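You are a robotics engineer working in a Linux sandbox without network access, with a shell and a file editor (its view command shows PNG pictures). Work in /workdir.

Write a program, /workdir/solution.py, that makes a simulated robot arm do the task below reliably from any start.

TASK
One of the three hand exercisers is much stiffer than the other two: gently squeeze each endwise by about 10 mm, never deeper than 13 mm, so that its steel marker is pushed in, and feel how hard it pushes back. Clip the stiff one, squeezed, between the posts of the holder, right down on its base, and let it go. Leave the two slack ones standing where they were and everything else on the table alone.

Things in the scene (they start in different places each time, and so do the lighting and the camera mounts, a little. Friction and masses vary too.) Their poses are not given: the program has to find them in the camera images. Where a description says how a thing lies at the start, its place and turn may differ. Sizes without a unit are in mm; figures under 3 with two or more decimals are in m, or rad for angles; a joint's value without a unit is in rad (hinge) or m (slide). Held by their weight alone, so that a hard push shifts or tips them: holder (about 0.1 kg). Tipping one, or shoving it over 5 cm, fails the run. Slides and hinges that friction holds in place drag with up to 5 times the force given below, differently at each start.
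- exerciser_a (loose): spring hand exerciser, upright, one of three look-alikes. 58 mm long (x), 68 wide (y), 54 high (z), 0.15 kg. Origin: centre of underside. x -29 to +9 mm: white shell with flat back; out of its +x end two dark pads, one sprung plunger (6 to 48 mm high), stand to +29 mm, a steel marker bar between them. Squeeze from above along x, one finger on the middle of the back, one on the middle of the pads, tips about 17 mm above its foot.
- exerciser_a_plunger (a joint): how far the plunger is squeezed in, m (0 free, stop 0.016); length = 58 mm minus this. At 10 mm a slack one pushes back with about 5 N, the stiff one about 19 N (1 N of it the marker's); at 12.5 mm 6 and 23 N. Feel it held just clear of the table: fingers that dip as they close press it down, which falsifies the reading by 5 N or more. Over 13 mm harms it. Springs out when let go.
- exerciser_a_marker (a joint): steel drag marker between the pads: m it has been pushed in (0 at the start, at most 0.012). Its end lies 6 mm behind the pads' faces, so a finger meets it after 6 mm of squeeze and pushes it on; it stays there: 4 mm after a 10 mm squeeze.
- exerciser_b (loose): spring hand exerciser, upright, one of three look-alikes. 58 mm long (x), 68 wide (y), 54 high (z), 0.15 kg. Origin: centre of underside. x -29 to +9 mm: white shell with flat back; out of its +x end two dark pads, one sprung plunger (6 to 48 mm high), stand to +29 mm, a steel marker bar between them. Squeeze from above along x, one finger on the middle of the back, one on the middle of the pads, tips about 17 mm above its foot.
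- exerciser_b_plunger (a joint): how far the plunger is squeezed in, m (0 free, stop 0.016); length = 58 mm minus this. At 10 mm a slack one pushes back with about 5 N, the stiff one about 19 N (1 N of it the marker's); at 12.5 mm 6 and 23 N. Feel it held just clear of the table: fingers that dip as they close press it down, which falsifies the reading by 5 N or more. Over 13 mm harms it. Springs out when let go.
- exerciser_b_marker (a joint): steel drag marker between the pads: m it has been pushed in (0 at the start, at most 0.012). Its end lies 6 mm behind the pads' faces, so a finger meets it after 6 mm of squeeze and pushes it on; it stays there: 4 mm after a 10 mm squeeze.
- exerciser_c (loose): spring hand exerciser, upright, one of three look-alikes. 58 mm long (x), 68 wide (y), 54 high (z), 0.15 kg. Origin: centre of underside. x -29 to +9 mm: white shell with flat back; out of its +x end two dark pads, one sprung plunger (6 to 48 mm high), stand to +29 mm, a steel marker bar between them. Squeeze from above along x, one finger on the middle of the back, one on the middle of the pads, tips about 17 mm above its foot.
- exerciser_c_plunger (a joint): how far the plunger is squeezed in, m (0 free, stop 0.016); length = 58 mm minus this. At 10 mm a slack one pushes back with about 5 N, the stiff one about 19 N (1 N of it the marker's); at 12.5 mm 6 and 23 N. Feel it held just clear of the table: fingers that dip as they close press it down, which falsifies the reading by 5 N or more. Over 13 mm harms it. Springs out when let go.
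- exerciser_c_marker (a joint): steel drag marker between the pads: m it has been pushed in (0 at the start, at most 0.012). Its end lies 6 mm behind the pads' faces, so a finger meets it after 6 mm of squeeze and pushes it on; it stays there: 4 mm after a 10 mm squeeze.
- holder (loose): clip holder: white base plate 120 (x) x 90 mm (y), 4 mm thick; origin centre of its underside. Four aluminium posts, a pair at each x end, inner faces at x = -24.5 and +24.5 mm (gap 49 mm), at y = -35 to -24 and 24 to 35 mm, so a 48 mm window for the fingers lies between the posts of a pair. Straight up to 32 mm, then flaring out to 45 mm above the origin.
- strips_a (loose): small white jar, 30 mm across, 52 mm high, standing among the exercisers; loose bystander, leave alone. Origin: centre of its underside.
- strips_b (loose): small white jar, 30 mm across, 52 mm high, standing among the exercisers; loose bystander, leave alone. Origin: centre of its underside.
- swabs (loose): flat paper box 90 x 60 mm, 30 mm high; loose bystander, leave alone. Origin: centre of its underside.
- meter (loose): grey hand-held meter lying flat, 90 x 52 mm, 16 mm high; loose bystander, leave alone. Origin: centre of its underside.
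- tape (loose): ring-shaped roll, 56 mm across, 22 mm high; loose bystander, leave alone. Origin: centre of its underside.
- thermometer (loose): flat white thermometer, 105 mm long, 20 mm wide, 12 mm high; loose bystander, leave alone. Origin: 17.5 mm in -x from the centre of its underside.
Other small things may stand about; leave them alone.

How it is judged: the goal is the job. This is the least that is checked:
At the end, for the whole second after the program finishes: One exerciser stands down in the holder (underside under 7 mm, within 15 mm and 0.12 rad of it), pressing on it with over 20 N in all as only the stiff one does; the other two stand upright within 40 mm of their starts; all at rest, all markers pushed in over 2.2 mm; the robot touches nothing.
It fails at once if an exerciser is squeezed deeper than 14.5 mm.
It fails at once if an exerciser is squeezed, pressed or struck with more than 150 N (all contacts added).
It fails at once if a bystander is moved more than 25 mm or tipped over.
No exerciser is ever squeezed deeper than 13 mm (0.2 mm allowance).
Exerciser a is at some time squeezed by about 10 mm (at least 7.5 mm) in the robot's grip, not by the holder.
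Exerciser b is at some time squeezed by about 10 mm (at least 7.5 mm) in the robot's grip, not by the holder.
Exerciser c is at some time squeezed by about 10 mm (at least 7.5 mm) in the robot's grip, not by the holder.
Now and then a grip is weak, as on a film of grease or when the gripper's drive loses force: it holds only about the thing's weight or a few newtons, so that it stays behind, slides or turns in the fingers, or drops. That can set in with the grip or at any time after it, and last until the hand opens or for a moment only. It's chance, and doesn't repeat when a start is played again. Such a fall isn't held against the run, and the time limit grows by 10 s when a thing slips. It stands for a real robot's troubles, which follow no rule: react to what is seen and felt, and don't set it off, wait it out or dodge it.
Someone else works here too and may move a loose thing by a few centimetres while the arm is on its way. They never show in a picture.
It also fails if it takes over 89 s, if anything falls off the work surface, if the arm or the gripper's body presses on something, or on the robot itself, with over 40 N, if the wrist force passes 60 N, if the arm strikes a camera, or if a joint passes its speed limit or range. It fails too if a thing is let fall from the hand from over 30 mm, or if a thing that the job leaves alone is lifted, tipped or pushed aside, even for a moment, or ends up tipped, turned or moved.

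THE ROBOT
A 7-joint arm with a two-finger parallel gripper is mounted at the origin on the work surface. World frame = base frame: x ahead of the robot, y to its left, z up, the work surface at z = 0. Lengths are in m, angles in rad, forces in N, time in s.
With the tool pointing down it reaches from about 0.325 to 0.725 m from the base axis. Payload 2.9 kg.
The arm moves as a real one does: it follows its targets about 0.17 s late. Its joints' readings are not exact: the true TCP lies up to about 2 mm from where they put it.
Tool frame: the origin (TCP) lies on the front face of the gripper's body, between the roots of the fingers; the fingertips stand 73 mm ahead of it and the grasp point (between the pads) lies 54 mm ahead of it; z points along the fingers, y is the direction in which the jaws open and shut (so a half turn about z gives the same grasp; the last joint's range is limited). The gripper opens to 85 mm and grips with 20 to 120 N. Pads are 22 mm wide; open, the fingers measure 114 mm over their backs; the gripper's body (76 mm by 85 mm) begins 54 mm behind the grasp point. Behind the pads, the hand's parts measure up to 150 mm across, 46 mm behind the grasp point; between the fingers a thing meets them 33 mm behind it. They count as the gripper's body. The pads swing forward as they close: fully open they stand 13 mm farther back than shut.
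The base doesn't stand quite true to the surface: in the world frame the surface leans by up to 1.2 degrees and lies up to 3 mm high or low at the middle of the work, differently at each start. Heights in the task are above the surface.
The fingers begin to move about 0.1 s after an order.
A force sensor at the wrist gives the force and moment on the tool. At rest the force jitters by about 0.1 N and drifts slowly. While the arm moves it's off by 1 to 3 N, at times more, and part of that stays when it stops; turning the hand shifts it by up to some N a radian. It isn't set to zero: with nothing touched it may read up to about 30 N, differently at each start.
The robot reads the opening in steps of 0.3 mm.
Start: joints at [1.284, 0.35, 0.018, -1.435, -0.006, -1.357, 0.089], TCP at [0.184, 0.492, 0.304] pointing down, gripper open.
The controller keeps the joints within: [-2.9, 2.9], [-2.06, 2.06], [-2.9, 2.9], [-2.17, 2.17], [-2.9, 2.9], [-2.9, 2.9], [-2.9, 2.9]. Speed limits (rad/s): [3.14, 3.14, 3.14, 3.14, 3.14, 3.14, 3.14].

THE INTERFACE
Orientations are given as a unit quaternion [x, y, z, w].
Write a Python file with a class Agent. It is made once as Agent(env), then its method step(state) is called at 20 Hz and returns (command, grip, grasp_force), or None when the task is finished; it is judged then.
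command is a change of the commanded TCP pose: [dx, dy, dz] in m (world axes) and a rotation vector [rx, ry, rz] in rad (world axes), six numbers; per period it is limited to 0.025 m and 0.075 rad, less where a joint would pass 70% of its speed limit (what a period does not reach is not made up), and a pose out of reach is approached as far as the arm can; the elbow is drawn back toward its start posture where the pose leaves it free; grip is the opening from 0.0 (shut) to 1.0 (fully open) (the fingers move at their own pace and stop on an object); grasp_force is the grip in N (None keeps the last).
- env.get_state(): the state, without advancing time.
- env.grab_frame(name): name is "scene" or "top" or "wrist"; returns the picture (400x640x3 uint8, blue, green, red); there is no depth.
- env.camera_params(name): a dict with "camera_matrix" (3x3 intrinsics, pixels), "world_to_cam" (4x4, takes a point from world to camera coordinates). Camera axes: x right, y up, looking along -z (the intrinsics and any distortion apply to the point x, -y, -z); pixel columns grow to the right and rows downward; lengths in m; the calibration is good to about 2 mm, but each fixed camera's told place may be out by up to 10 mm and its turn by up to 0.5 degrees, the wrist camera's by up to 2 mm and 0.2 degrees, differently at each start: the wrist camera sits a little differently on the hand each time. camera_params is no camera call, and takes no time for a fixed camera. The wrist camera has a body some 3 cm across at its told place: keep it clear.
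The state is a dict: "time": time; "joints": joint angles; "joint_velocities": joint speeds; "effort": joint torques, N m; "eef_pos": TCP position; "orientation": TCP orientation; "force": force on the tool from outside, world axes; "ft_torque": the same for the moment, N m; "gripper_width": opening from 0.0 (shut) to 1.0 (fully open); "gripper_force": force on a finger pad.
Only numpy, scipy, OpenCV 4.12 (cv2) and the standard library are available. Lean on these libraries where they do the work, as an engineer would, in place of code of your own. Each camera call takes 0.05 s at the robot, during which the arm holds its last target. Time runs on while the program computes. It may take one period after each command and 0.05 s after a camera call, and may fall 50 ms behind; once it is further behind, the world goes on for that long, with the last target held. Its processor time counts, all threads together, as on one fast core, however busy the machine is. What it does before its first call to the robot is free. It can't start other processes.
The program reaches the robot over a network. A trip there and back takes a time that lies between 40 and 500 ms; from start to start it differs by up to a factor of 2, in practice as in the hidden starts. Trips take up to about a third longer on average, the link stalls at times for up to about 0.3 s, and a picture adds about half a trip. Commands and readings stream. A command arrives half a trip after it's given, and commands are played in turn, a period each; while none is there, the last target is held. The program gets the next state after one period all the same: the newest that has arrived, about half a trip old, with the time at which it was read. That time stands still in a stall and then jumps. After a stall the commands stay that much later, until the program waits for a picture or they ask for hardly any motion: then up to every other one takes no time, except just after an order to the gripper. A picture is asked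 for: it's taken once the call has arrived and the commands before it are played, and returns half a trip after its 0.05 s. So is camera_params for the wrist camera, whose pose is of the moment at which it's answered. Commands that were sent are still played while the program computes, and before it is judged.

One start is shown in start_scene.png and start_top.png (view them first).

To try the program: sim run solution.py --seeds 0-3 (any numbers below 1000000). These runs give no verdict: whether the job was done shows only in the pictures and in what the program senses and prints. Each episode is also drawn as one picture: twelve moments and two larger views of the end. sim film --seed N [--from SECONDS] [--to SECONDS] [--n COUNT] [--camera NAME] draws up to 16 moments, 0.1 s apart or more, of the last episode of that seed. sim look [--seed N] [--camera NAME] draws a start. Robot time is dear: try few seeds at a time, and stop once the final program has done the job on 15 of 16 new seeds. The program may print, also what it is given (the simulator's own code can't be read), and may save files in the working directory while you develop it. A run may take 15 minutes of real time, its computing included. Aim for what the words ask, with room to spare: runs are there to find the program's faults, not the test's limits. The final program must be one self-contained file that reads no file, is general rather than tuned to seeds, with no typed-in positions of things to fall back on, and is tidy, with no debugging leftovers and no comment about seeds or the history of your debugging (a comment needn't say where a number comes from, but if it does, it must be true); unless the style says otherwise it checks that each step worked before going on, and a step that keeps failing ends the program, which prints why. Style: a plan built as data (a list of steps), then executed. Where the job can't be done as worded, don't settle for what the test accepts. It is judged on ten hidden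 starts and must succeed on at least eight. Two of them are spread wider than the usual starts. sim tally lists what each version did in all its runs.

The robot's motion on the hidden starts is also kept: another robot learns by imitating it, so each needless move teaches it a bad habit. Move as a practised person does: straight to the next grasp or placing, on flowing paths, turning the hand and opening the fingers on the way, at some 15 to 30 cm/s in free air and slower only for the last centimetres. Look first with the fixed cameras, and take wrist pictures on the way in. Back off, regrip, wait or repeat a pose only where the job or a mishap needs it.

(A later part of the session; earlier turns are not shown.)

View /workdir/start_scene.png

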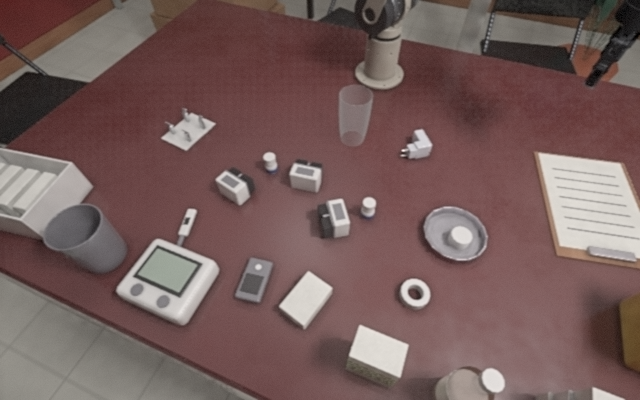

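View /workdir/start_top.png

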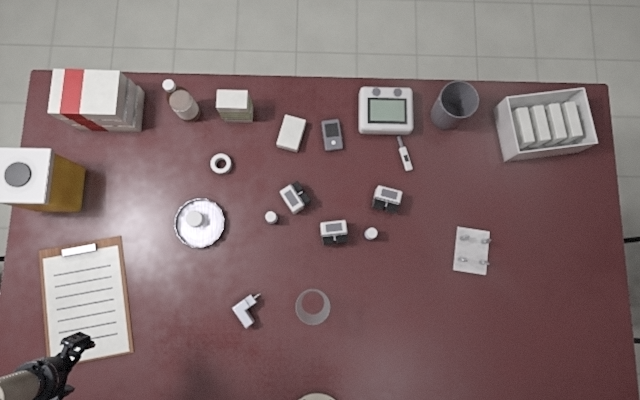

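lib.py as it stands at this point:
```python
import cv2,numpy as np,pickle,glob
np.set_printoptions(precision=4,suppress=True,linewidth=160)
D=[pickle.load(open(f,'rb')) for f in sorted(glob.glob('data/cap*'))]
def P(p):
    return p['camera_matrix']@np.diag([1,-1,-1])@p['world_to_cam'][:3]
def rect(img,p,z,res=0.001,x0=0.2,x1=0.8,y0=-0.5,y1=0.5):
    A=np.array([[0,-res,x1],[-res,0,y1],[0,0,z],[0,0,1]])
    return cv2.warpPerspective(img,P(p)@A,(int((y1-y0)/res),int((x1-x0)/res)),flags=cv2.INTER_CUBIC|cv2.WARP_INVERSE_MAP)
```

```bash
cd /workdir; cat > exp2.py <<'E'

import pickle
def down(yaw): return Rotation.from_euler('z',yaw)*Rotation.from_euler('x',np.pi)
class Agent:
    def __init__(s, env):
        s.env=env; s.g=s.run(); s.grip=1.; s.log=[]; s.pics=[]; s.tag='';s.f=40
    def step(s, st):
        s.st=st
        try: c=next(s.g)
        except StopIteration:
            pickle.dump((s.log,s.pics),open('data/exp2.pkl','wb')); return None
        s.log.append((s.tag,st,s.p.copy(),s.grip))
        return c,s.grip,s.f
    def to(s,q):
        d=q-s.p; s.p=q.copy(); return np.r_[d[:3],0,0,d[3]]
    def go(s,legs,m=9):
        path=[s.p]
        for q,v in legs:
            d=np.array(q)-path[-1]; n=max(1,int(np.ceil(20*max(np.linalg.norm(d[:3])/v,abs(d[3])/1.2))))
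            path+=list(np.linspace(path[-1],q,n+1)[1:])
        w=hann(m+2)[1:-1];w/=w.sum()
        D=np.diff(path,axis=0); D=np.column_stack([np.convolve(c,w) for c in D.T])
        for d in D: yield s.to(s.p+d)
    def wait(s,n):
        for _ in range(n): yield np.zeros(6)
    def pic(s):
        im=s.env.grab_frame('wrist'); st=s.env.get_state(); p=s.env.camera_params('wrist'); s.pics.append((s.tag,im,p,st,s.env.get_state()))
        return View(im,**p)
    def run(s):
        v=View(s.env.grab_frame('top'),**s.env.camera_params('top'))
        E=[e for e,_ in v.search(EXERCISER,np.array([.525,0]),(.24,.45),0,3)]
        M=Rotation.from_quat(s.st['orientation']).as_matrix();s.p=np.r_[s.st['eef_pos'],np.arctan2(M[1,0],M[0,0])]
        yield np.r_[0,0,0,(down(s.p[3])*Rotation.from_matrix(M).inv()).as_rotvec()]
        for k,e in enumerate(sorted(E,key=lambda e:-e[1])):
            rad=np.arctan2(e[1],e[0]); yaw=rad+wrap(e[3]+np.pi/2-rad,np.pi)
            s.tag='go';s.grip=70/85
            yield from s.go([(np.r_[s.p[:2],max(s.p[2],.17),s.p[3]],.2),([e[0],e[1],.18,yaw],.28),([e[0],e[1],.16,yaw],.1)])
            s.tag='settle';yield from s.wait(20); v=s.pic()
            e=v.fit(EXERCISER,v.search(EXERCISER,e,.06,0,1)[0][0])[0]; print(e)
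            yaw+=wrap(e[3]+np.pi/2-yaw,np.pi)
            if k==0:
                s.grip=0; q=(thing_frame(e)@[-.011,0,.054+.073+.006,1])[:3]
                s.tag='pre';yield from s.go([(np.r_[q[:2],.155,yaw],.1),(np.r_[q,yaw],.05)]); yield from s.wait(10)
                f0=s.st['force'][2]; s.tag='touch'
                while s.st['force'][2]-f0<5 and s.p[2]>q[2]-.016: yield s.to(s.p-[0,0,.0002,0])
                yield from s.wait(15)
                s.tag='up';yield from s.go([(np.r_[e[:2],.16,yaw],.1)]); s.grip=70/85;yield from s.wait(14); v=s.pic()
                print(v.fit(EXERCISER,e)[0])
            s.tag='desc';yield from s.go([(np.r_[e[:2],.15,yaw],.1),(np.r_[e[:2],e[2]+.017+.068,yaw],.12)])
            yield from s.wait(8)
            s.tag='sq'
            for w in np.r_[65,np.linspace(60,48,25)]:
                s.grip=w/85; yield s.to(s.p+[0,0,.00008,0])
            yield from s.wait(8)
            s.tag='lift';yield from s.go([(s.p+[0,0,.004,0],.04)],5); yield from s.wait(14)
            s.pic()
            s.tag='deep';s.grip=47/85;yield from s.wait(12);s.pic()
            s.tag='set';yield from s.go([(s.p-[0,0,.004,0],.04)],5); yield from s.wait(6)
            s.tag='open'
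            for w in np.r_[np.linspace(48,60,8),70]:
                s.grip=w/85; yield s.to(s.p-[0,0,.0002,0])
            yield from s.wait(5)
        yield from s.go([(np.r_[s.p[:2],.16,s.p[3]],.2)]);yield from s.wait(6);s.pic()
E
cat core.py exp2.py > x.py; sim run x.py --seeds 1; python3 -c "
from lib import *
L,pics=pickle.load(open('data/exp2.pkl','rb'))
np.set_printoptions(precision=1)
k=0
for i,(t,s,p,g) in enumerate(L):
  if t in('go','pre','up') or (t not in('sq','settle') and i%2): continue
  print(t,round(s['time'],2),'z%.1f'%(s['eef_pos'][2]*1000),(s['eef_pos']-p[:3])*1000,'g%.1f w%.1f F%.1f'%(g*85,s['gripper_width']*85,s['gripper_force']),s['force'].round(1))
I=[p[1] for p in pics]
cv2.imwrite('m.png',np.vstack([np.hstack([I[i] for i in r]) for r in [(1,3),(4,6),(9,10)]]))
"
```

View /workdir/m.png

```text
seed 1: ran (41.88 s, 0.28 s of it while the program computed)
  peaks (forces smoothed over 0.04 s; joint_speed as a share of its limit): {'wrist_N': 26.38, 'joint_speed': 0.28}
  printed:
    [ 0.65454853  0.07243261 -0.00095001 -0.74384943]
    [ 0.65453987  0.0718629  -0.00216843 -0.74132773]
    [ 0.49141269  0.03273009  0.00100076 -0.49493378]
    [ 5.44976651e-01 -1.40506796e-01  1.42258325e-03 -1.68958011e+00]
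seed 1 drawn, picture: /workdir/pics/film_23_1.png
1 run
 0.0 z300.9 [0. 0. 0.] g85.0 w85.0 F0.0 [ 1.  -6.5 -2.9]
settle 3.44 z174.2 [ 0.8 -4.2 14.2] g70.0 w70.1 F0.0 [-0.5 -6.9 -2.4]
settle 3.49 z170.6 [ 2.  -2.8 10.6] g70.0 w70.1 F0.0 [-0.3 -7.  -3.8]
settle 3.54 z168.0 [ 3.  -1.8  8. ] g70.0 w70.1 F0.0 [-0.7 -6.8 -3.8]
settle 3.59 z166.2 [ 3.7 -0.9  6.2] g70.0 w70.1 F0.0 [-0.4 -6.7 -3.7]
settle 3.64 z165.2 [ 4.3 -0.1  5.2] g70.0 w70.1 F0.0 [-0.1 -7.  -3.6]
settle 3.69 z164.6 [4.7 0.6 4.6] g70.0 w70.1 F0.0 [-0.7 -7.1 -3.4]
settle 3.74 z164.4 [5.  1.3 4.4] g70.0 w70.1 F0.0 [-0.3 -6.8 -3.2]
settle 3.79 z164.3 [5.3 2.  4.3] g70.0 w70.1 F0.0 [-0.4 -6.7 -3.1]
settle 3.84 z164.1 [5.6 2.8 4.1] g70.0 w70.1 F0.0 [-0.7 -6.7 -3.3]
settle 3.89 z163.9 [5.7 3.5 3.9] g70.0 w70.1 F0.0 [-0.7 -7.  -2.9]
settle 3.94 z163.8 [5.9 4.3 3.8] g70.0 w70.1 F0.0 [-0.8 -6.6 -3.3]
settle 3.99 z163.6 [6.2 4.1 3.6] g70.0 w70.1 F0.0 [-1.  -6.5 -3. ]
settle 4.04 z163.5 [6.5 3.  3.5] g70.0 w70.1 F0.0 [-0.5 -6.6 -2.7]
settle 4.09 z162.9 [6.3 1.9 2.9] g70.0 w70.1 F0.0 [-0.4 -6.7 -3.3]
settle 4.14 z162.2 [6.  1.2 2.2] g70.0 w70.1 F0.0 [-0.4 -6.7 -3. ]
settle 4.19 z161.6 [5.8 0.6 1.6] g70.0 w70.1 F0.0 [-0.6 -7.1 -3. ]
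settle 4.24 z161.0 [5.6 0.2 1. ] g70.0 w70.1 F0.0 [-0.5 -6.9 -3.1]
settle 4.29 z160.6 [ 5.5 -0.   0.6] g70.0 w70.1 F0.0 [-0.5 -6.8 -2.9]
settle 4.34 z160.1 [ 5.4 -0.2  0.1] g70.0 w70.1 F0.0 [-0.6 -6.9 -3. ]
settle 4.39 z159.9 [ 5.2 -0.3 -0.1] g70.0 w70.1 F0.0 [-0.9 -6.8 -3.2]
touch 6.29 z134.9 [ 5.3 -0.3  3. ] g0.0 w0.0 F0.0 [-0.7 -6.8 -2.9]
touch 6.39 z134.6 [ 5.3 -0.2  3.2] g0.0 w0.0 F0.0 [-0.8 -6.8 -2.8]
touch 6.49 z134.3 [ 5.3 -0.3  3.3] g0.0 w0.0 F0.0 [-0.7 -6.9 -3. ]
touch 6.59 z134.0 [ 5.2 -0.3  3.4] g0.0 w0.0 F0.0 [-0.5 -6.8 -2.9]
touch 6.69 z133.7 [ 5.2 -0.3  3.5] g0.0 w0.0 F0.0 [-0.6 -6.8 -2.6]
touch 6.79 z133.3 [ 5.2 -0.3  3.5] g0.0 w0.0 F0.0 [-0.4 -6.8 -2.9]
touch 6.89 z133.0 [ 5.2 -0.3  3.5] g0.0 w0.0 F0.0 [-0.5 -6.9 -2.8]
touch 6.99 z132.7 [ 5.2 -0.2  3.6] g0.0 w0.0 F0.0 [-0.3 -6.7 -2.8]
touch 7.09 z132.4 [ 5.2 -0.2  3.7] g0.0 w0.0 F0.0 [-0.3 -6.8 -2.8]
touch 7.19 z132.0 [ 5.2 -0.2  3.8] g0.0 w0.0 F0.0 [-0.5 -6.8 -2.8]
touch 7.29 z131.7 [ 5.3 -0.2  3.9] g0.0 w0.0 F0.0 [-0.4 -7.1 -2.8]
touch 7.39 z131.4 [ 5.3 -0.2  3.9] g0.0 w0.0 F0.0 [-0.5 -7.1 -2.7]
touch 7.49 z131.2 [ 5.3 -0.3  4.1] g0.0 w0.0 F0.0 [-0.5 -7.  -2.7]
touch 7.59 z130.8 [ 5.3 -0.2  4.2] g0.0 w0.0 F0.0 [-0.6 -7.  -2.8]
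touch 7.69 z130.5 [ 5.3 -0.2  4.3] g0.0 w0.0 F0.0 [-0.5 -7.  -2.8]
touch 7.79 z130.3 [ 5.3 -0.2  4.5] g0.0 w0.0 F0.0 [-0.5 -7.1 -2.6]
touch 7.89 z130.0 [ 5.4 -0.2  4.6] g0.0 w0.0 F0.0 [-0.3 -7.  -2.7]
touch 7.99 z129.7 [ 5.4 -0.2  4.7] g0.0 w0.0 F0.0 [-0.2 -7.  -2.4]
touch 8.09 z129.5 [ 5.4 -0.2  4.8] g0.0 w0.0 F0.0 [-0.4 -7.  -2.5]
touch 8.19 z129.3 [ 5.4 -0.2  5. ] g0.0 w0.0 F0.0 [-0.3 -6.8 -2.6]
touch 8.29 z129.0 [ 5.4 -0.2  5.2] g0.0 w0.0 F0.0 [-0.5 -6.9 -2.4]
touch 8.39 z128.8 [ 5.5 -0.2  5.3] g0.0 w0.0 F0.0 [-0.4 -7.1 -2.5]
touch 8.49 z128.5 [ 5.5 -0.2  5.5] g0.0 w0.0 F0.0 [-0.3 -6.9 -2.7]
touch 8.59 z128.3 [ 5.5 -0.2  5.6] g0.0 w0.0 F0.0 [-0.5 -6.9 -2.5]
touch 8.69 z127.3 [ 5.4 -0.2  5.1] g0.0 w0.0 F0.0 [-0.6 -7.  -2.8]
touch 8.79 z126.6 [ 5.4 -0.2  4.7] g0.0 w0.0 F0.0 [-0.4 -6.8 -2.8]
touch 8.89 z126.1 [ 5.4 -0.2  4.7] g0.0 w0.0 F0.6 [-0.5 -6.9 -1.4]
touch 8.99 z126.1 [ 5.4 -0.2  5. ] g0.0 w0.0 F1.5 [-1.  -6.6  0.2]
touch 9.09 z126.0 [ 5.4 -0.2  5.1] g0.0 w0.0 F3.2 [-1.9 -6.6  3.7]
touch 9.19 z125.9 [ 5.4 -0.2  5.1] g0.0 w0.0 F4.1 [-2.4 -6.5  5.5]
touch 9.29 z126.0 [ 5.4 -0.2  5.1] g0.0 w0.0 F4.8 [-3.1 -6.3  7.1]
touch 9.39 z126.0 [ 5.5 -0.2  5.1] g0.0 w0.0 F5.1 [-2.9 -6.6  7.5]
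touch 9.49 z125.9 [ 5.6 -0.3  5.1] g0.0 w0.0 F5.2 [-2.9 -6.5  7.6]
touch 9.59 z125.9 [ 5.7 -0.2  5.1] g0.0 w0.0 F5.2 [-2.9 -6.5  7.8]
touch 9.69 z125.9 [ 5.7 -0.3  5.1] g0.0 w0.0 F5.3 [-2.8 -6.5  8. ]
touch 9.79 z125.9 [ 5.8 -0.3  5.1] g0.0 w0.0 F5.3 [-3.  -6.6  8.1]
desc 11.39 z162.9 [ 5.3 -0.2  3. ] g70.0 w68.5 F0.0 [-0.1 -6.9 -3.1]
desc 11.84 z163.0 [ 5.4 -0.2  4.1] g70.0 w70.1 F0.0 [-0.3 -7.1 -3.1]
desc 11.94 z163.0 [ 5.4 -0.2  7.7] g70.0 w70.1 F0.0 [-0.3 -7.1 -3.2]
desc 12.04 z163.0 [ 5.4 -0.2 15. ] g70.0 w70.1 F0.0 [-0.1 -7.1 -3.1]
desc 12.14 z163.0 [ 5.4 -0.2 25.3] g70.0 w70.1 F0.0 [-0.3 -7.  -3.2]
desc 12.24 z163.0 [ 7.  0. 37.] g70.0 w70.1 F0.0 [-0.2 -6.6 -2.3]
desc 12.34 z159.2 [ 7.6  0.3 45.2] g70.0 w70.1 F0.0 [ 0.2 -7.3 -2.1]
desc 12.44 z148.1 [ 6.8  0.6 45.9] g70.0 w70.1 F0.0 [-0.3 -7.4 -2.4]
desc 12.54 z135.1 [ 6.2  0.9 43.1] g70.0 w70.1 F0.0 [-0.7 -6.8 -2.4]
desc 12.64 z122.2 [ 6.  -0.3 36.2] g70.0 w70.1 F0.0 [-0.3 -6.9 -2.4]
desc 12.74 z109.7 [ 5.7 -1.  25.6] g70.0 w70.1 F0.0 [-0.9 -7.6 -2.2]
desc 12.84 z99.1 [ 5.5 -0.9 15.1] g70.0 w70.1 F0.0 [-0.  -6.8 -2.9]
desc 12.94 z92.0 [ 5.3 -0.7  8. ] g70.0 w70.1 F0.0 [ 0.  -6.6 -2.9]
desc 13.04 z88.8 [ 5.4 -0.4  4.8] g70.0 w70.1 F0.0 [-0.5 -7.  -2.6]
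desc 13.14 z87.8 [ 5.4 -0.3  3.7] g70.0 w70.1 F0.0 [-0.4 -6.8 -2.6]
sq 13.24 z87.4 [ 5.4 -0.2  3.3] g65.0 w70.1 F0.0 [-0.4 -7.1 -2.7]
sq 13.29 z87.3 [ 5.4 -0.2  3.1] g60.0 w70.1 F0.0 [-0.4 -6.9 -2.7]
sq 13.34 z87.3 [ 5.4 -0.2  3. ] g59.5 w70.1 F0.0 [-0.3 -6.9 -2.7]
sq 13.39 z87.2 [ 5.4 -0.2  2.8] g59.0 w70.1 F0.0 [-0.4 -6.9 -2.7]
sq 13.44 z87.2 [ 5.4 -0.2  2.7] g58.5 w70.1 F0.0 [-0.5 -7.1 -2.7]
sq 13.49 z87.2 [ 5.4 -0.2  2.6] g58.0 w67.7 F0.0 [-0.4 -7.  -2.7]
sq 13.54 z87.2 [ 5.4 -0.2  2.6] g57.5 w62.8 F0.0 [-0.4 -7.  -2.8]
sq 13.59 z87.2 [ 5.4 -0.2  2.5] g57.0 w59.8 F0.2 [-0.2 -7.  -2.4]
sq 13.64 z87.2 [ 5.4 -0.1  2.4] g56.5 w59.0 F0.1 [-0.5 -6.6 -2.7]
sq 13.69 z87.2 [ 5.3 -0.2  2.3] g56.0 w58.7 F0.1 [-0.7 -6.7 -2.6]
sq 13.74 z87.2 [ 5.3 -0.2  2.3] g55.5 w58.1 F1.7 [-1.1 -6.6 -1.1]
sq 13.79 z87.3 [ 5.4 -0.1  2.3] g55.0 w57.6 F3.8 [-0.8 -6.3 -1.1]
sq 13.84 z87.5 [ 5.4 -0.1  2.4] g54.5 w57.1 F4.4 [-0.7 -6.3 -1.3]
sq 13.89 z87.5 [ 5.5 -0.1  2.3] g54.0 w56.8 F5.1 [-0.4 -6.4 -1. ]
sq 13.94 z87.7 [ 5.6 -0.1  2.4] g53.5 w56.2 F5.8 [-0.5 -6.2 -0.6]
sq 13.99 z87.7 [ 5.6 -0.1  2.4] g53.0 w55.7 F6.6 [-0.4 -6.1  0.5]
sq 14.04 z87.8 [ 5.6 -0.1  2.4] g52.5 w55.2 F7.4 [-0.8 -6.2  2. ]
sq 14.09 z87.9 [ 5.6 -0.1  2.4] g52.0 w54.9 F8.2 [-1.2 -5.8  3.4]
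sq 14.14 z87.9 [ 5.6 -0.1  2.4] g51.5 w54.3 F9.1 [-1.6 -5.8  5. ]
sq 14.19 z88.0 [ 5.7 -0.1  2.4] g51.0 w53.8 F9.9 [-1.5 -5.8  6.9]
sq 14.24 z88.1 [5.7 0.  2.4] g50.5 w53.3 F10.8 [-2.  -5.5  8.5]
sq 14.29 z88.3 [5.7 0.  2.5] g50.0 w53.0 F11.7 [-2.5 -5.  10. ]
sq 14.34 z88.3 [5.7 0.1 2.4] g49.5 w52.4 F12.6 [-3.1 -4.9 11.7]
sq 14.39 z88.3 [5.7 0.1 2.4] g49.0 w51.9 F14.2 [-3.1 -4.8 13.1]
sq 14.44 z88.5 [5.7 0.1 2.4] g48.5 w51.4 F16.2 [-3.4 -4.4 14.4]
sq 14.49 z88.5 [5.6 0.1 2.4] g48.0 w51.1 F17.1 [-3.6 -4.2 16.1]
sq 14.54 z88.6 [5.7 0.2 2.5] g48.0 w50.5 F17.9 [-3.6 -4.  17.3]
sq 14.59 z88.7 [5.6 0.2 2.5] g48.0 w50.0 F18.7 [-3.7 -3.7 18.5]
sq 14.64 z88.8 [5.7 0.2 2.7] g48.0 w49.5 F19.6 [-3.9 -3.4 19.9]
sq 14.69 z88.8 [5.6 0.3 2.7] g48.0 w49.2 F20.4 [-4.  -3.4 20.9]
sq 14.74 z88.9 [5.5 0.3 2.8] g48.0 w48.6 F21.2 [-4.5 -3.5 22.5]
sq 14.79 z88.9 [5.5 0.4 2.8] g48.0 w48.4 F21.2 [-4.4 -3.5 22.5]
sq 14.84 z88.9 [5.5 0.4 2.8] g48.0 w48.4 F21.2 [-4.4 -3.6 22.5]
sq 14.89 z88.9 [5.5 0.4 2.8] g48.0 w48.4 F21.2 [-4.4 -3.4 22.3]
lift 14.94 z89.0 [5.5 0.4 2.7] g48.0 w48.4 F21.2 [-4.5 -3.4 22.3]
lift 15.04 z88.9 [5.5 0.4 1.4] g48.0 w48.4 F21.2 [-4.4 -3.5 22.4]
lift 15.14 z88.9 [ 5.5  0.4 -0.7] g48.0 w48.4 F21.2 [-4.4 -3.6 22.4]
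lift 15.24 z88.9 [ 5.5  0.4 -1.2] g48.0 w48.4 F20.9 [-3.6 -3.4 21.2]
lift 15.34 z89.0 [ 5.5  0.4 -1.1] g48.0 w48.4 F20.0 [-0.9 -3.4 15.3]
lift 15.44 z89.1 [ 5.5  0.4 -1.1] g48.0 w48.4 F19.8 [-0.8 -3.7 12. ]
lift 15.54 z89.1 [ 5.5  0.4 -1.1] g48.0 w48.4 F19.6 [-0.4 -3.7 10.5]
lift 15.64 z89.1 [ 5.5  0.4 -1.1] g48.0 w48.4 F19.5 [-0.  -3.6 10. ]
lift 15.74 z89.1 [ 5.5  0.4 -1.1] g48.0 w48.4 F19.5 [ 0.1 -3.6  9.9]
lift 15.84 z89.1 [ 5.5  0.4 -1. ] g48.0 w48.4 F19.5 [ 0.2 -3.7  9.8]
lift 15.94 z89.1 [ 5.5  0.4 -1.1] g48.0 w48.4 F19.4 [ 0.2 -3.6  9.8]
deep 16.4 z89.1 [ 5.5  0.4 -1.1] g47.0 w48.4 F19.4 [ 0.2 -3.7  9.7]
deep 16.5 z89.1 [ 5.5  0.4 -1.1] g47.0 w48.4 F19.4 [ 0.2 -3.7  9.8]
deep 16.6 z89.2 [ 5.3  0.3 -0.9] g47.0 w47.6 F20.8 [-0.7 -4.3 10.2]
deep 16.7 z89.2 [ 5.3  0.3 -0.9] g47.0 w47.6 F21.1 [-0.8 -3.7 10.9]
deep 16.8 z89.3 [ 5.3  0.3 -0.9] g47.0 w47.6 F21.0 [-0.7 -3.9 10.6]
deep 16.9 z89.2 [ 5.3  0.3 -0.9] g47.0 w47.6 F21.1 [-0.6 -3.6 10.6]
set 17.36 z89.3 [ 5.3  0.3 -0.3] g47.0 w47.6 F21.1 [-0.7 -3.7 10.8]
set 17.46 z89.3 [5.3 0.3 1.7] g47.0 w47.6 F21.1 [-0.7 -3.7 10.8]
set 17.56 z89.2 [5.3 0.3 3. ] g47.0 w47.6 F21.1 [-0.8 -3.7 10.7]
set 17.66 z89.3 [5.3 0.2 3.1] g47.0 w47.6 F21.1 [-0.8 -3.7 10.6]
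set 17.76 z89.3 [5.3 0.3 3.1] g47.0 w47.6 F21.1 [-0.7 -3.6 10.7]
set 17.86 z89.3 [5.3 0.2 3.1] g47.0 w47.6 F21.2 [-1.4 -3.7 11. ]
open 17.96 z89.2 [5.3 0.3 3.3] g48.0 w47.6 F21.2 [-1.4 -3.7 11. ]
open 18.06 z89.3 [5.3 0.3 3.7] g51.4 w47.6 F21.2 [-1.3 -3.7 11.2]
open 18.16 z89.2 [5.3 0.3 4.1] g54.9 w47.6 F21.2 [-1.4 -3.8 11.2]
open 18.26 z88.9 [ 5.8 -0.2  4.2] g58.3 w49.5 F15.4 [-0.2 -6.   9.5]
open 18.36 z88.4 [ 5.7 -0.9  4.1] g70.0 w52.7 F10.3 [-0.4 -7.1 -3.2]
open 18.46 z88.1 [ 5.3 -0.9  3.8] g70.0 w56.2 F5.4 [-0.7 -6.9 -4.5]
open 18.56 z88.2 [ 5.1 -0.8  3.9] g70.0 w59.5 F0.0 [-0.6 -6.9 -2.9]
settle 20.36 z173.8 [11.3  0.7 13.8] g70.0 w70.1 F0.0 [-0.2 -6.5 -2.7]
settle 20.41 z170.8 [ 9.2  0.3 10.8] g70.0 w70.1 F0.0 [ 0.1 -6.5 -3.7]
settle 20.46 z168.9 [ 7.9 -0.   8.9] g70.0 w70.1 F0.0 [ 0.5 -6.9 -3.4]
settle 20.51 z167.7 [ 7.2 -0.2  7.7] g70.0 w70.1 F0.0 [ 0.6 -6.7 -3. ]
settle 20.56 z167.0 [ 6.7 -0.2  7. ] g70.0 w70.1 F0.0 [ 0.4 -7.  -2.8]
settle 20.61 z166.5 [ 6.5 -0.2  6.5] g70.0 w70.1 F0.0 [ 0.3 -7.1 -2.9]
settle 20.66 z166.4 [ 6.3 -0.1  6.4] g70.0 w70.1 F0.0 [ 0.4 -7.2 -2.7]
settle 20.71 z166.0 [ 6.2 -0.1  6. ] g70.0 w70.1 F0.0 [ 0.6 -7.  -2.4]
settle 20.76 z165.4 [ 6.  -0.1  5.4] g70.0 w70.1 F0.0 [ 0.2 -7.  -2.6]
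settle 20.81 z164.9 [ 5.8 -0.1  4.9] g70.0 w70.1 F0.0 [ 0.3 -7.1 -2.6]
settle 20.86 z164.5 [ 5.7 -0.1  4.5] g70.0 w70.1 F0.0 [ 0.3 -7.1 -2.9]
settle 20.91 z164.1 [ 5.6 -0.1  4.1] g70.0 w70.1 F0.0 [ 0.1 -7.1 -3. ]
settle 20.96 z163.8 [ 5.5 -0.1  3.8] g70.0 w70.1 F0.0 [ 0.3 -6.8 -3. ]
settle 21.01 z163.5 [ 5.3 -0.1  3.5] g70.0 w70.1 F0.0 [ 0.5 -6.6 -2.8]
settle 21.06 z163.3 [ 5.2 -0.1  3.3] g70.0 w70.1 F0.0 [ 0.4 -6.9 -2.7]
settle 21.11 z163.1 [ 5.1 -0.2  3.1] g70.0 w70.1 F0.0 [ 0.4 -6.9 -2.8]
settle 21.16 z162.9 [ 5.  -0.2  2.9] g70.0 w70.1 F0.0 [ 0.5 -6.9 -3. ]
settle 21.21 z162.8 [ 4.9 -0.2  2.8] g70.0 w70.1 F0.0 [ 0.5 -6.9 -2.9]
settle 21.26 z162.7 [ 4.8 -0.2  2.7] g70.0 w70.1 F0.0 [ 0.5 -6.8 -3. ]
settle 21.31 z162.6 [ 4.7 -0.3  2.6] g70.0 w70.1 F0.0 [ 0.5 -6.8 -2.9]
desc 21.36 z162.5 [ 4.6 -0.3  2.6] g70.0 w70.1 F0.0 [ 0.5 -6.8 -3. ]
desc 21.82 z162.2 [3.7 0.6 3.3] g70.0 w70.1 F0.0 [ 0.6 -6.7 -2.7]
desc 21.92 z162.2 [2.5 3.3 6.9] g70.0 w70.1 F0.0 [-0.1 -6.8 -2.8]
desc 22.02 z162.4 [ 1.5  6.6 14.3] g70.0 w70.1 F0.0 [ 0.3 -6.7 -3. ]
desc 22.12 z161.5 [ 1.3  8.3 23.4] g70.0 w70.1 F0.0 [ 0.5 -6.4 -2.9]
desc 22.22 z158.3 [ 2.6  7.2 31.6] g70.0 w70.1 F0.0 [ 0.6 -6.5 -2.4]
desc 22.32 z152.9 [ 5.4  4.1 37.8] g70.0 w70.1 F0.0 [ 0.6 -7.3 -2.6]
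desc 22.42 z145.0 [ 7.7  1.8 41.5] g70.0 w70.1 F0.0 [ 0.8 -7.1 -2.7]
desc 22.52 z133.9 [ 7.   0.4 40.2] g70.0 w70.1 F0.0 [ 0.3 -7.2 -2.4]
desc 22.62 z122.2 [ 6.3 -0.  34.3] g70.0 w70.1 F0.0 [ 0.7 -6.9 -2.5]
desc 22.72 z110.7 [ 6.  -0.4 24.6] g70.0 w70.1 F0.0 [ 0.4 -7.3 -2.8]
desc 22.82 z100.7 [ 5.7 -0.9 14.7] g70.0 w70.1 F0.0 [ 0.6 -6.8 -3. ]
desc 22.92 z93.9 [ 5.4 -1.3  7.9] g70.0 w70.1 F0.0 [ 0.8 -6.5 -3.1]
desc 23.02 z90.7 [ 5.4 -1.2  4.7] g70.0 w70.1 F0.0 [ 0.4 -6.3 -2.9]
desc 23.12 z89.6 [ 5.5 -0.8  3.6] g70.0 w70.1 F0.0 [ 0.3 -6.4 -2.9]
sq 23.22 z89.3 [ 5.5 -0.6  3.2] g65.0 w70.1 F0.0 [ 0.6 -6.5 -2.7]
sq 23.27 z89.2 [ 5.5 -0.4  3.1] g60.0 w70.1 F0.0 [ 0.5 -6.4 -2.7]
sq 23.32 z89.1 [ 5.4 -0.3  2.9] g59.5 w70.1 F0.0 [ 0.4 -6.5 -2.7]
sq 23.37 z89.1 [ 5.3 -0.3  2.7] g59.0 w70.1 F0.0 [ 0.4 -6.6 -2.7]
sq 23.42 z89.0 [ 5.2 -0.3  2.6] g58.5 w70.1 F0.0 [ 0.5 -6.5 -2.7]
sq 23.47 z89.0 [ 5.2 -0.2  2.5] g58.0 w67.7 F0.0 [ 0.5 -6.5 -2.7]
sq 23.52 z88.9 [ 5.1 -0.2  2.4] g57.5 w62.8 F0.0 [ 0.5 -6.5 -2.9]
sq 23.57 z88.9 [ 5.1 -0.1  2.3] g57.0 w59.8 F0.3 [ 0.4 -6.2 -2.1]
sq 23.62 z89.0 [ 5.  -0.   2.3] g56.5 w59.0 F0.2 [ 0.7 -6.5 -2.4]
sq 23.67 z89.0 [4.9 0.  2.2] g56.0 w58.7 F0.2 [-0.2 -6.3 -2.4]
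sq 23.72 z89.0 [ 4.9 -0.   2.1] g55.5 w58.1 F0.9 [-0.6 -6.2 -1.4]
sq 23.77 z89.0 [4.8 0.  2.1] g55.0 w57.6 F1.4 [ 0.  -6.  -0.4]
sq 23.82 z89.1 [4.8 0.  2. ] g54.5 w57.1 F1.6 [ 0.  -6.1  0.1]
sq 23.87 z89.1 [ 4.8 -0.   2. ] g54.0 w56.5 F1.8 [-0.1 -5.9  0.5]
sq 23.92 z89.2 [4.8 0.  2. ] g53.5 w56.2 F2.0 [-0.1 -5.9  0.9]
sq 23.97 z89.2 [ 4.7 -0.   1.9] g53.0 w55.7 F2.2 [-0.  -5.5  1.4]
sq 24.02 z89.2 [ 4.7 -0.1  1.9] g52.5 w55.2 F2.4 [-0.2 -5.3  1.6]
sq 24.07 z89.2 [ 4.5 -0.1  1.8] g52.0 w54.6 F2.4 [-0.1 -5.3  1.6]
sq 24.12 z89.3 [ 4.4 -0.   1.8] g51.5 w54.1 F2.6 [-0.  -5.3  1.8]
sq 24.17 z89.4 [ 4.4 -0.1  1.8] g51.0 w53.5 F2.9 [-0.5 -5.3  2. ]
sq 24.22 z89.5 [ 4.4 -0.2  1.8] g50.5 w53.3 F3.0 [-0.5 -5.5  0.8]
sq 24.27 z89.6 [ 4.5 -0.3  1.8] g50.0 w52.7 F3.0 [-0.2 -6.1 -0.2]
sq 24.32 z89.7 [ 4.6 -0.5  1.9] g49.5 w52.2 F3.2 [-0.1 -6.5 -1.1]
sq 24.37 z89.8 [ 4.6 -0.5  1.9] g49.0 w51.6 F5.2 [ 0.1 -6.3 -2.1]
sq 24.42 z89.9 [ 4.7 -0.5  1.9] g48.5 w51.1 F5.3 [ 0.1 -6.3 -2.6]
sq 24.47 z90.0 [ 4.7 -0.5  1.9] g48.0 w50.8 F5.4 [ 0.2 -6.5 -3. ]
sq 24.52 z90.1 [ 4.8 -0.5  2. ] g48.0 w50.3 F5.5 [ 0.5 -6.4 -3.7]
sq 24.57 z90.2 [ 4.9 -0.5  2.2] g48.0 w49.7 F5.7 [ 0.3 -6.6 -3.6]
sq 24.62 z90.2 [ 5.  -0.5  2.2] g48.0 w49.2 F5.9 [ 0.4 -6.5 -3.8]
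sq 24.67 z90.4 [ 5.  -0.4  2.3] g48.0 w48.6 F6.0 [ 0.4 -6.4 -3.6]
sq 24.72 z90.5 [ 5.1 -0.4  2.4] g48.0 w48.1 F6.2 [ 0.4 -6.3 -3.4]
sq 24.77 z90.5 [ 5.1 -0.4  2.4] g48.0 w48.1 F6.2 [ 0.6 -6.5 -3.5]
sq 24.82 z90.4 [ 5.1 -0.4  2.3] g48.0 w48.1 F6.1 [ 0.6 -6.5 -3.4]
sq 24.87 z90.5 [ 5.1 -0.4  2.4] g48.0 w48.1 F6.0 [ 0.7 -6.5 -3.5]
lift 24.92 z90.5 [ 5.1 -0.4  2.3] g48.0 w48.1 F6.0 [ 0.7 -6.5 -3.5]
lift 25.02 z90.5 [ 5.  -0.3  1. ] g48.0 w48.1 F6.1 [ 0.5 -6.7 -4.7]
lift 25.12 z90.7 [ 5.1 -0.2 -0.9] g48.0 w48.1 F6.1 [ 0.5 -6.6 -4.5]
lift 25.22 z90.8 [ 5.2 -0.2 -1.3] g48.0 w48.1 F6.1 [ 0.6 -6.4 -4.5]
lift 25.32 z91.1 [ 4.9 -0.3 -1. ] g48.0 w48.1 F6.1 [ 0.6 -6.4 -4.4]
lift 25.42 z91.5 [ 4.7 -0.3 -0.6] g48.0 w48.1 F6.1 [ 0.4 -6.4 -4.8]
lift 25.52 z92.6 [ 4.8 -0.3  0.5] g48.0 w48.1 F6.1 [ 0.4 -6.5 -5. ]
lift 25.62 z93.6 [ 5.  -0.3  1.5] g48.0 w48.1 F6.1 [ 0.6 -6.5 -4.8]
lift 25.72 z94.3 [ 5.1 -0.3  2.2] g48.0 w48.1 F6.1 [ 0.7 -6.5 -4.9]
lift 25.82 z94.6 [ 5.2 -0.3  2.6] g48.0 w48.1 F6.1 [ 0.5 -6.4 -4.7]
lift 25.92 z94.8 [ 5.3 -0.3  2.8] g48.0 w48.1 F6.1 [ 0.6 -6.4 -4.8]
deep 26.38 z95.1 [ 5.3 -0.2  3. ] g47.0 w48.1 F6.1 [ 0.6 -6.5 -4.8]
deep 26.48 z95.1 [ 5.3 -0.2  3. ] g47.0 w48.1 F6.1 [ 0.6 -6.4 -4.8]
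deep 26.57 z95.1 [ 5.3 -0.3  3. ] g47.0 w47.3 F6.5 [ 0.3 -6.5 -4.6]
deep 26.68 z95.1 [ 5.3 -0.2  3.1] g47.0 w47.0 F6.5 [ 0.5 -6.6 -4.6]
deep 26.77 z95.1 [ 5.3 -0.3  3. ] g47.0 w47.0 F6.5 [ 0.5 -6.6 -4.7]
deep 26.88 z95.1 [ 5.2 -0.2  3. ] g47.0 w47.0 F6.5 [ 0.4 -6.4 -4.6]
set 27.33 z95.4 [ 5.6 -0.2  3.9] g47.0 w47.0 F6.5 [ 0.5 -6.8 -4.8]
set 27.43 z95.4 [ 5.6 -0.2  5.9] g47.0 w47.0 F6.5 [ 0.5 -6.7 -4.9]
set 27.53 z95.4 [ 5.6 -0.2  7.2] g47.0 w47.0 F6.5 [ 0.5 -6.6 -4.9]
set 27.63 z95.4 [ 5.6 -0.2  7.3] g47.0 w47.0 F6.5 [ 0.5 -6.7 -4.9]
set 27.73 z95.4 [ 5.8 -0.2  7.3] g47.0 w47.0 F6.5 [ 0.  -6.8 -5. ]
set 27.83 z94.8 [6.5 0.  6.8] g47.0 w47.0 F6.5 [ 0.5 -6.5 -4.6]
open 27.93 z93.7 [6.7 0.  5.9] g48.0 w47.0 F6.5 [ 0.5 -6.5 -4.7]
open 28.03 z92.9 [ 6.7 -0.   5.5] g51.4 w47.0 F6.5 [ 0.6 -6.5 -4.6]
open 28.13 z92.4 [6.6 0.  5.3] g54.9 w47.0 F6.5 [ 0.7 -6.5 -4.5]
open 28.23 z91.9 [ 6.6 -0.   5.2] g58.3 w49.5 F3.4 [ 0.4 -6.5 -4.6]
open 28.33 z91.2 [ 6.1 -0.2  4.9] g70.0 w52.7 F2.6 [ 0.8 -6.8 -4.8]
open 28.43 z90.5 [ 5.8 -0.2  4.2] g70.0 w56.2 F1.2 [ 0.5 -7.2 -4.9]
open 28.53 z90.2 [ 5.8 -0.2  3.9] g70.0 w59.5 F0.0 [ 0.6 -6.9 -2.6]
settle 30.73 z173.1 [ 1.6 -1.2 13.1] g70.0 w70.1 F0.0 [-4.  -6.  -3.1]
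settle 30.78 z170.7 [ 2.6 -2.5 10.7] g70.0 w70.1 F0.0 [-4.3 -7.2 -2.5]
settle 30.83 z168.8 [ 3.8 -2.5  8.8] g70.0 w70.1 F0.0 [-3.6 -7.  -2.9]
settle 30.88 z167.3 [ 5.1 -1.5  7.3] g70.0 w70.1 F0.0 [-3.6 -6.2 -2.8]
settle 30.93 z166.5 [ 6.1 -0.8  6.5] g70.0 w70.1 F0.0 [-3.4 -6.4 -3.3]
settle 30.98 z166.1 [ 6.9 -0.6  6.1] g70.0 w70.1 F0.0 [-2.9 -6.5 -2.7]
settle 31.03 z165.2 [ 6.8 -0.4  5.2] g70.0 w70.1 F0.0 [-3.5 -6.3 -3. ]
settle 31.08 z164.3 [ 6.4 -0.2  4.3] g70.0 w70.1 F0.0 [-3.3 -6.1 -3.1]
settle 31.13 z163.5 [ 6.2 -0.1  3.5] g70.0 w70.1 F0.0 [-3.5 -6.2 -3. ]
settle 31.18 z162.7 [ 5.9 -0.1  2.7] g70.0 w70.1 F0.0 [-3.6 -6.  -2.8]
settle 31.23 z162.1 [ 5.7 -0.   2.1] g70.0 w70.1 F0.0 [-3.7 -6.  -2.7]
settle 31.28 z161.4 [ 5.5 -0.1  1.4] g70.0 w70.1 F0.0 [-3.5 -6.4 -2.7]
settle 31.33 z160.8 [ 5.3 -0.1  0.8] g70.0 w70.1 F0.0 [-3.7 -6.3 -3. ]
settle 31.38 z160.3 [ 5.2 -0.1  0.3] g70.0 w70.1 F0.0 [-3.5 -6.5 -2.9]
settle 31.43 z160.2 [ 5.1 -0.   0.2] g70.0 w70.1 F0.0 [-3.6 -6.4 -2.7]
settle 31.48 z160.6 [ 5.1 -0.1  0.6] g70.0 w70.1 F0.0 [-3.5 -6.2 -2.7]
settle 31.53 z161.1 [ 5.2 -0.1  1.1] g70.0 w70.1 F0.0 [-3.5 -6.3 -3. ]
settle 31.58 z161.5 [ 5.3 -0.2  1.5] g70.0 w70.1 F0.0 [-3.6 -6.3 -2.9]
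settle 31.63 z161.8 [ 5.3 -0.2  1.8] g70.0 w70.1 F0.0 [-3.6 -6.2 -2.8]
settle 31.68 z162.2 [ 5.3 -0.2  2.2] g70.0 w70.1 F0.0 [-3.7 -6.2 -3. ]
desc 31.73 z162.4 [ 5.2 -0.2  2.4] g70.0 w70.1 F0.0 [-4.  -6.2 -2.7]
desc 32.19 z162.9 [4.5 0.5 3.8] g70.0 w70.1 F0.0 [-3.8 -6.2 -2.9]
desc 32.29 z163.0 [2.1 2.6 6.3] g70.0 w70.1 F0.0 [-3.8 -6.1 -2.9]
desc 32.39 z162.8 [-1.2  5.5 11.5] g70.0 w70.1 F0.0 [-3.7 -6.  -3. ]
desc 32.49 z162.6 [-3.2  7.1 19.4] g70.0 w70.1 F0.0 [-4.  -5.8 -2.8]
desc 32.59 z161.7 [-3.2  6.6 29.1] g70.0 w70.1 F0.0 [-4.1 -6.3 -2.5]
desc 32.69 z156.9 [-0.3  5.2 35.8] g70.0 w70.1 F0.0 [-3.8 -6.2 -2.5]
desc 32.79 z149.2 [ 2.8  3.  39.7] g70.0 w70.1 F0.0 [-3.6 -5.8 -2.4]
desc 32.89 z140.3 [ 5.8  0.6 41.7] g70.0 w70.1 F0.0 [-3.5 -5.8 -2.3]
desc 32.99 z129.8 [ 7.8 -1.3 39.2] g70.0 w70.1 F0.0 [-4.  -6.  -2.2]
desc 33.09 z117.5 [ 6.6 -2.4 30.5] g70.0 w70.1 F0.0 [-4.1 -7.4 -3.2]
desc 33.19 z106.1 [ 6.  -1.5 19.7] g70.0 w70.1 F0.0 [-3.5 -6.1 -2.9]
desc 33.29 z97.4 [ 5.7 -0.9 11. ] g70.0 w70.1 F0.0 [-3.1 -6.4 -2.9]
desc 33.39 z92.4 [ 5.5 -0.5  6. ] g70.0 w70.1 F0.0 [-3.5 -6.5 -3.5]
desc 33.49 z90.5 [ 5.5 -0.4  4.1] g70.0 w70.1 F0.0 [-3.8 -6.1 -3. ]
desc 33.59 z89.9 [ 5.5 -0.3  3.5] g70.0 w70.1 F0.0 [-3.9 -6.1 -2.8]
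sq 33.64 z89.6 [ 5.5 -0.2  3.1] g65.0 w70.1 F0.0 [-3.7 -6.2 -2.6]
sq 33.69 z89.4 [ 5.4 -0.2  2.8] g60.0 w70.1 F0.0 [-3.6 -6.1 -2.8]
sq 33.74 z89.2 [ 5.4 -0.2  2.5] g59.5 w70.1 F0.0 [-3.7 -6.1 -2.9]
sq 33.79 z89.0 [ 5.3 -0.1  2.2] g59.0 w70.1 F0.0 [-3.5 -6.2 -2.9]
sq 33.84 z88.8 [ 5.2 -0.2  2. ] g58.5 w70.1 F0.0 [-3.7 -6.  -2.8]
sq 33.89 z88.6 [ 5.2 -0.2  1.7] g58.0 w67.7 F0.0 [-3.6 -6.3 -2.9]
sq 33.94 z88.5 [ 5.1 -0.3  1.5] g57.5 w62.8 F0.3 [-3.7 -7.2 -2.6]
sq 33.99 z88.3 [ 5.  -0.4  1.2] g57.0 w59.8 F0.0 [-3.4 -6.8 -2.7]
sq 34.04 z88.1 [ 5.  -0.2  0.9] g56.5 w59.0 F0.0 [-3.6 -6.4 -3. ]
sq 34.09 z87.9 [ 4.9 -0.2  0.7] g56.0 w58.7 F0.1 [-3.5 -6.6 -2.7]
sq 34.14 z87.8 [ 4.9 -0.3  0.5] g55.5 w58.1 F0.1 [-3.4 -6.7 -2.7]
sq 34.19 z87.8 [ 4.9 -0.3  0.4] g55.0 w57.6 F0.9 [-3.5 -5.9 -1.4]
sq 34.24 z87.7 [ 4.9 -0.1  0.2] g54.5 w57.1 F1.1 [-3.5 -5.9 -0.8]
sq 34.29 z87.8 [4.9 0.1 0.3] g54.0 w56.5 F1.3 [-3.4 -6.  -2.7]
sq 34.34 z88.0 [4.9 0.3 0.3] g53.5 w56.2 F1.3 [-3.5 -6.2 -3.7]
sq 34.39 z88.1 [4.8 0.3 0.4] g53.0 w55.7 F1.5 [-3.7 -6.3 -4. ]
sq 34.44 z88.4 [4.8 0.2 0.6] g52.5 w55.2 F1.6 [-3.6 -6.4 -4.1]
sq 34.49 z88.9 [ 4.9 -0.   1. ] g52.0 w54.6 F1.8 [-3.6 -6.4 -4.1]
sq 34.54 z89.3 [ 5.  -0.1  1.3] g51.5 w54.1 F2.0 [-3.4 -6.2 -4. ]
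sq 34.59 z89.6 [ 5.1 -0.1  1.6] g51.0 w53.5 F2.2 [-3.5 -6.4 -4. ]
sq 34.64 z89.9 [ 5.2 -0.1  1.8] g50.5 w53.3 F2.3 [-3.4 -6.3 -3.8]
sq 34.69 z90.2 [ 5.3 -0.2  2. ] g50.0 w52.7 F2.5 [-3.6 -6.3 -4. ]
sq 34.74 z90.4 [ 5.3 -0.2  2.1] g49.5 w52.2 F2.7 [-3.6 -6.3 -4.2]
sq 34.79 z90.6 [ 5.4 -0.2  2.2] g49.0 w51.6 F3.8 [-3.6 -6.4 -4.1]
sq 34.84 z90.7 [ 5.4 -0.2  2.3] g48.5 w51.1 F4.0 [-3.5 -6.5 -4.2]
sq 34.89 z90.9 [ 5.4 -0.3  2.4] g48.0 w50.5 F4.2 [-3.5 -6.4 -4.3]
sq 34.94 z91.0 [ 5.5 -0.3  2.5] g48.0 w50.3 F4.3 [-3.5 -6.4 -4.2]
sq 34.99 z91.0 [ 5.5 -0.3  2.5] g48.0 w49.7 F4.5 [-3.5 -6.5 -4.1]
sq 35.04 z91.2 [ 5.6 -0.3  2.7] g48.0 w49.2 F4.7 [-3.5 -6.3 -4.2]
sq 35.09 z91.3 [ 5.6 -0.3  2.7] g48.0 w48.6 F4.9 [-3.5 -6.3 -4.1]
sq 35.14 z91.3 [ 5.6 -0.3  2.8] g48.0 w48.1 F5.0 [-3.4 -6.2 -4.1]
sq 35.19 z91.4 [ 5.6 -0.3  2.9] g48.0 w48.1 F5.0 [-3.6 -6.2 -4.1]
sq 35.24 z91.4 [ 5.6 -0.3  2.9] g48.0 w48.1 F5.0 [-3.6 -6.2 -4. ]
sq 35.29 z91.5 [ 5.6 -0.3  3. ] g48.0 w48.1 F5.0 [-3.6 -6.2 -4.1]
lift 35.39 z91.5 [ 5.6 -0.3  2.5] g48.0 w48.1 F5.0 [-3.6 -6.2 -4.1]
lift 35.49 z91.5 [ 5.6 -0.3  0.4] g48.0 w48.1 F5.0 [-3.6 -6.3 -4. ]
lift 35.59 z91.5 [ 5.3 -0.2 -0.9] g48.0 w48.1 F5.0 [-3.7 -6.3 -4.2]
lift 35.69 z92.0 [ 5.3 -0.2 -0.5] g48.0 w48.1 F5.0 [-3.5 -6.2 -4. ]
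lift 35.79 z93.3 [ 5.  -0.2  0.8] g48.0 w48.1 F5.0 [-3.7 -6.3 -3.9]
lift 35.89 z94.4 [ 4.9 -0.1  1.9] g48.0 w48.1 F5.0 [-3.8 -6.1 -3.9]
lift 35.99 z95.0 [ 4.9 -0.2  2.5] g48.0 w48.1 F5.0 [-3.7 -6.3 -3.8]
lift 36.09 z95.2 [ 4.9 -0.2  2.7] g48.0 w48.1 F5.0 [-3.7 -6.2 -4.2]
lift 36.19 z95.3 [ 5.1 -0.2  2.8] g48.0 w48.1 F5.0 [-3.8 -6.2 -4. ]
lift 36.29 z95.4 [ 5.2 -0.2  2.9] g48.0 w48.1 F5.0 [-3.7 -6.  -3.9]
deep 36.39 z95.5 [ 5.3 -0.2  3. ] g47.0 w48.1 F5.0 [-3.6 -6.4 -4. ]
deep 36.85 z95.7 [ 5.6 -0.3  3.2] g47.0 w48.1 F5.0 [-3.6 -6.2 -4.1]
deep 36.95 z95.7 [ 5.6 -0.3  3.2] g47.0 w48.1 F5.0 [-3.6 -6.4 -4.2]
deep 37.05 z95.7 [ 5.7 -0.2  3.2] g47.0 w47.0 F5.4 [-3.6 -6.3 -3.9]
deep 37.15 z95.5 [ 5.2 -0.2  3. ] g47.0 w47.0 F5.4 [-3.5 -6.2 -4.3]
deep 37.25 z95.5 [ 5.1 -0.2  3. ] g47.0 w47.0 F5.4 [-3.6 -6.2 -4.2]
set 37.35 z95.5 [ 5.1 -0.2  3.1] g47.0 w47.0 F5.4 [-3.5 -6.3 -4.2]
set 37.81 z95.5 [ 5.1 -0.2  4.4] g47.0 w47.0 F5.4 [-3.4 -6.2 -4.2]
set 37.91 z95.5 [ 5.1 -0.2  6.4] g47.0 w47.0 F5.4 [-3.5 -6.2 -4.2]
set 38.01 z95.4 [ 5.1 -0.2  6.9] g47.0 w47.0 F5.4 [-3.6 -6.3 -4.4]
set 38.11 z95.1 [ 5.4 -0.2  6.6] g47.0 w47.0 F5.4 [-3.7 -6.2 -4.3]
set 38.21 z94.8 [ 5.7 -0.3  6.3] g47.0 w47.0 F5.4 [-3.3 -6.2 -4.3]
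set 38.31 z94.5 [ 5.9 -0.3  6. ] g47.0 w47.0 F5.4 [-3.2 -6.4 -4.2]
open 38.41 z94.4 [ 5.9 -0.3  6.3] g49.7 w47.0 F5.4 [-3.2 -6.4 -4.2]
open 38.51 z93.9 [ 5.9 -0.4  6.2] g53.1 w47.0 F5.4 [-3.3 -6.4 -4.3]
open 38.61 z93.0 [ 5.8 -0.3  5.7] g56.6 w47.8 F4.1 [-3.3 -6.2 -4.2]
open 38.71 z91.9 [ 5.5 -0.2  5. ] g60.0 w51.1 F2.9 [-3.6 -6.  -4. ]
open 38.81 z91.1 [ 5.3 -0.2  4.4] g70.0 w54.6 F1.7 [-3.3 -6.1 -3.8]
open 38.91 z90.6 [ 5.3 -0.3  3.9] g70.0 w57.9 F0.2 [-3.3 -5.7 -3.1]
open 39.01 z90.3 [ 5.5 -0.2  3.6] g70.0 w62.5 F0.0 [-3.6 -6.1 -2.6]
open 39.11 z90.2 [ 5.7 -0.4  2.5] g70.0 w69.8 F0.0 [-3.4 -6.1 -2.5]
open 39.21 z89.8 [ 5.4 -0.3 -3.5] g70.0 w70.1 F0.0 [-3.6 -6.  -2.7]
open 39.31 z89.7 [  5.3  -0.3 -16.3] g70.0 w70.1 F0.0 [-3.5 -6.1 -2.7]
open 39.41 z89.7 [  5.3  -0.3 -33.6] g70.0 w70.1 F0.0 [-3.5 -6.1 -2.6]
open 39.51 z90.7 [  3.3   0.2 -50. ] g70.0 w70.1 F0.0 [-3.5 -6.2 -3.8]
open 39.61 z100.8 [  1.8   0.2 -52.5] g70.0 w70.1 F0.0 [-2.9 -6.2 -3.4]
open 39.71 z117.9 [  3.4  -0.  -41.1] g70.0 w70.1 F0.0 [-3.8 -5.7 -2.9]
open 39.81 z134.6 [  3.9  -0.1 -25.4] g70.0 w70.1 F0.0 [-3.3 -5.5 -2.3]
open 39.91 z148.1 [  4.2  -0.2 -11.9] g70.0 w70.1 F0.0 [-3.2 -6.9 -2.8]
open 40.01 z156.8 [ 4.7 -0.2 -3.2] g70.0 w70.1 F0.0 [-3.7 -6.4 -3.1]
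open 40.11 z160.4 [ 4.8 -0.2  0.4] g70.0 w70.1 F0.0 [-3.8 -6.3 -2.9]
```

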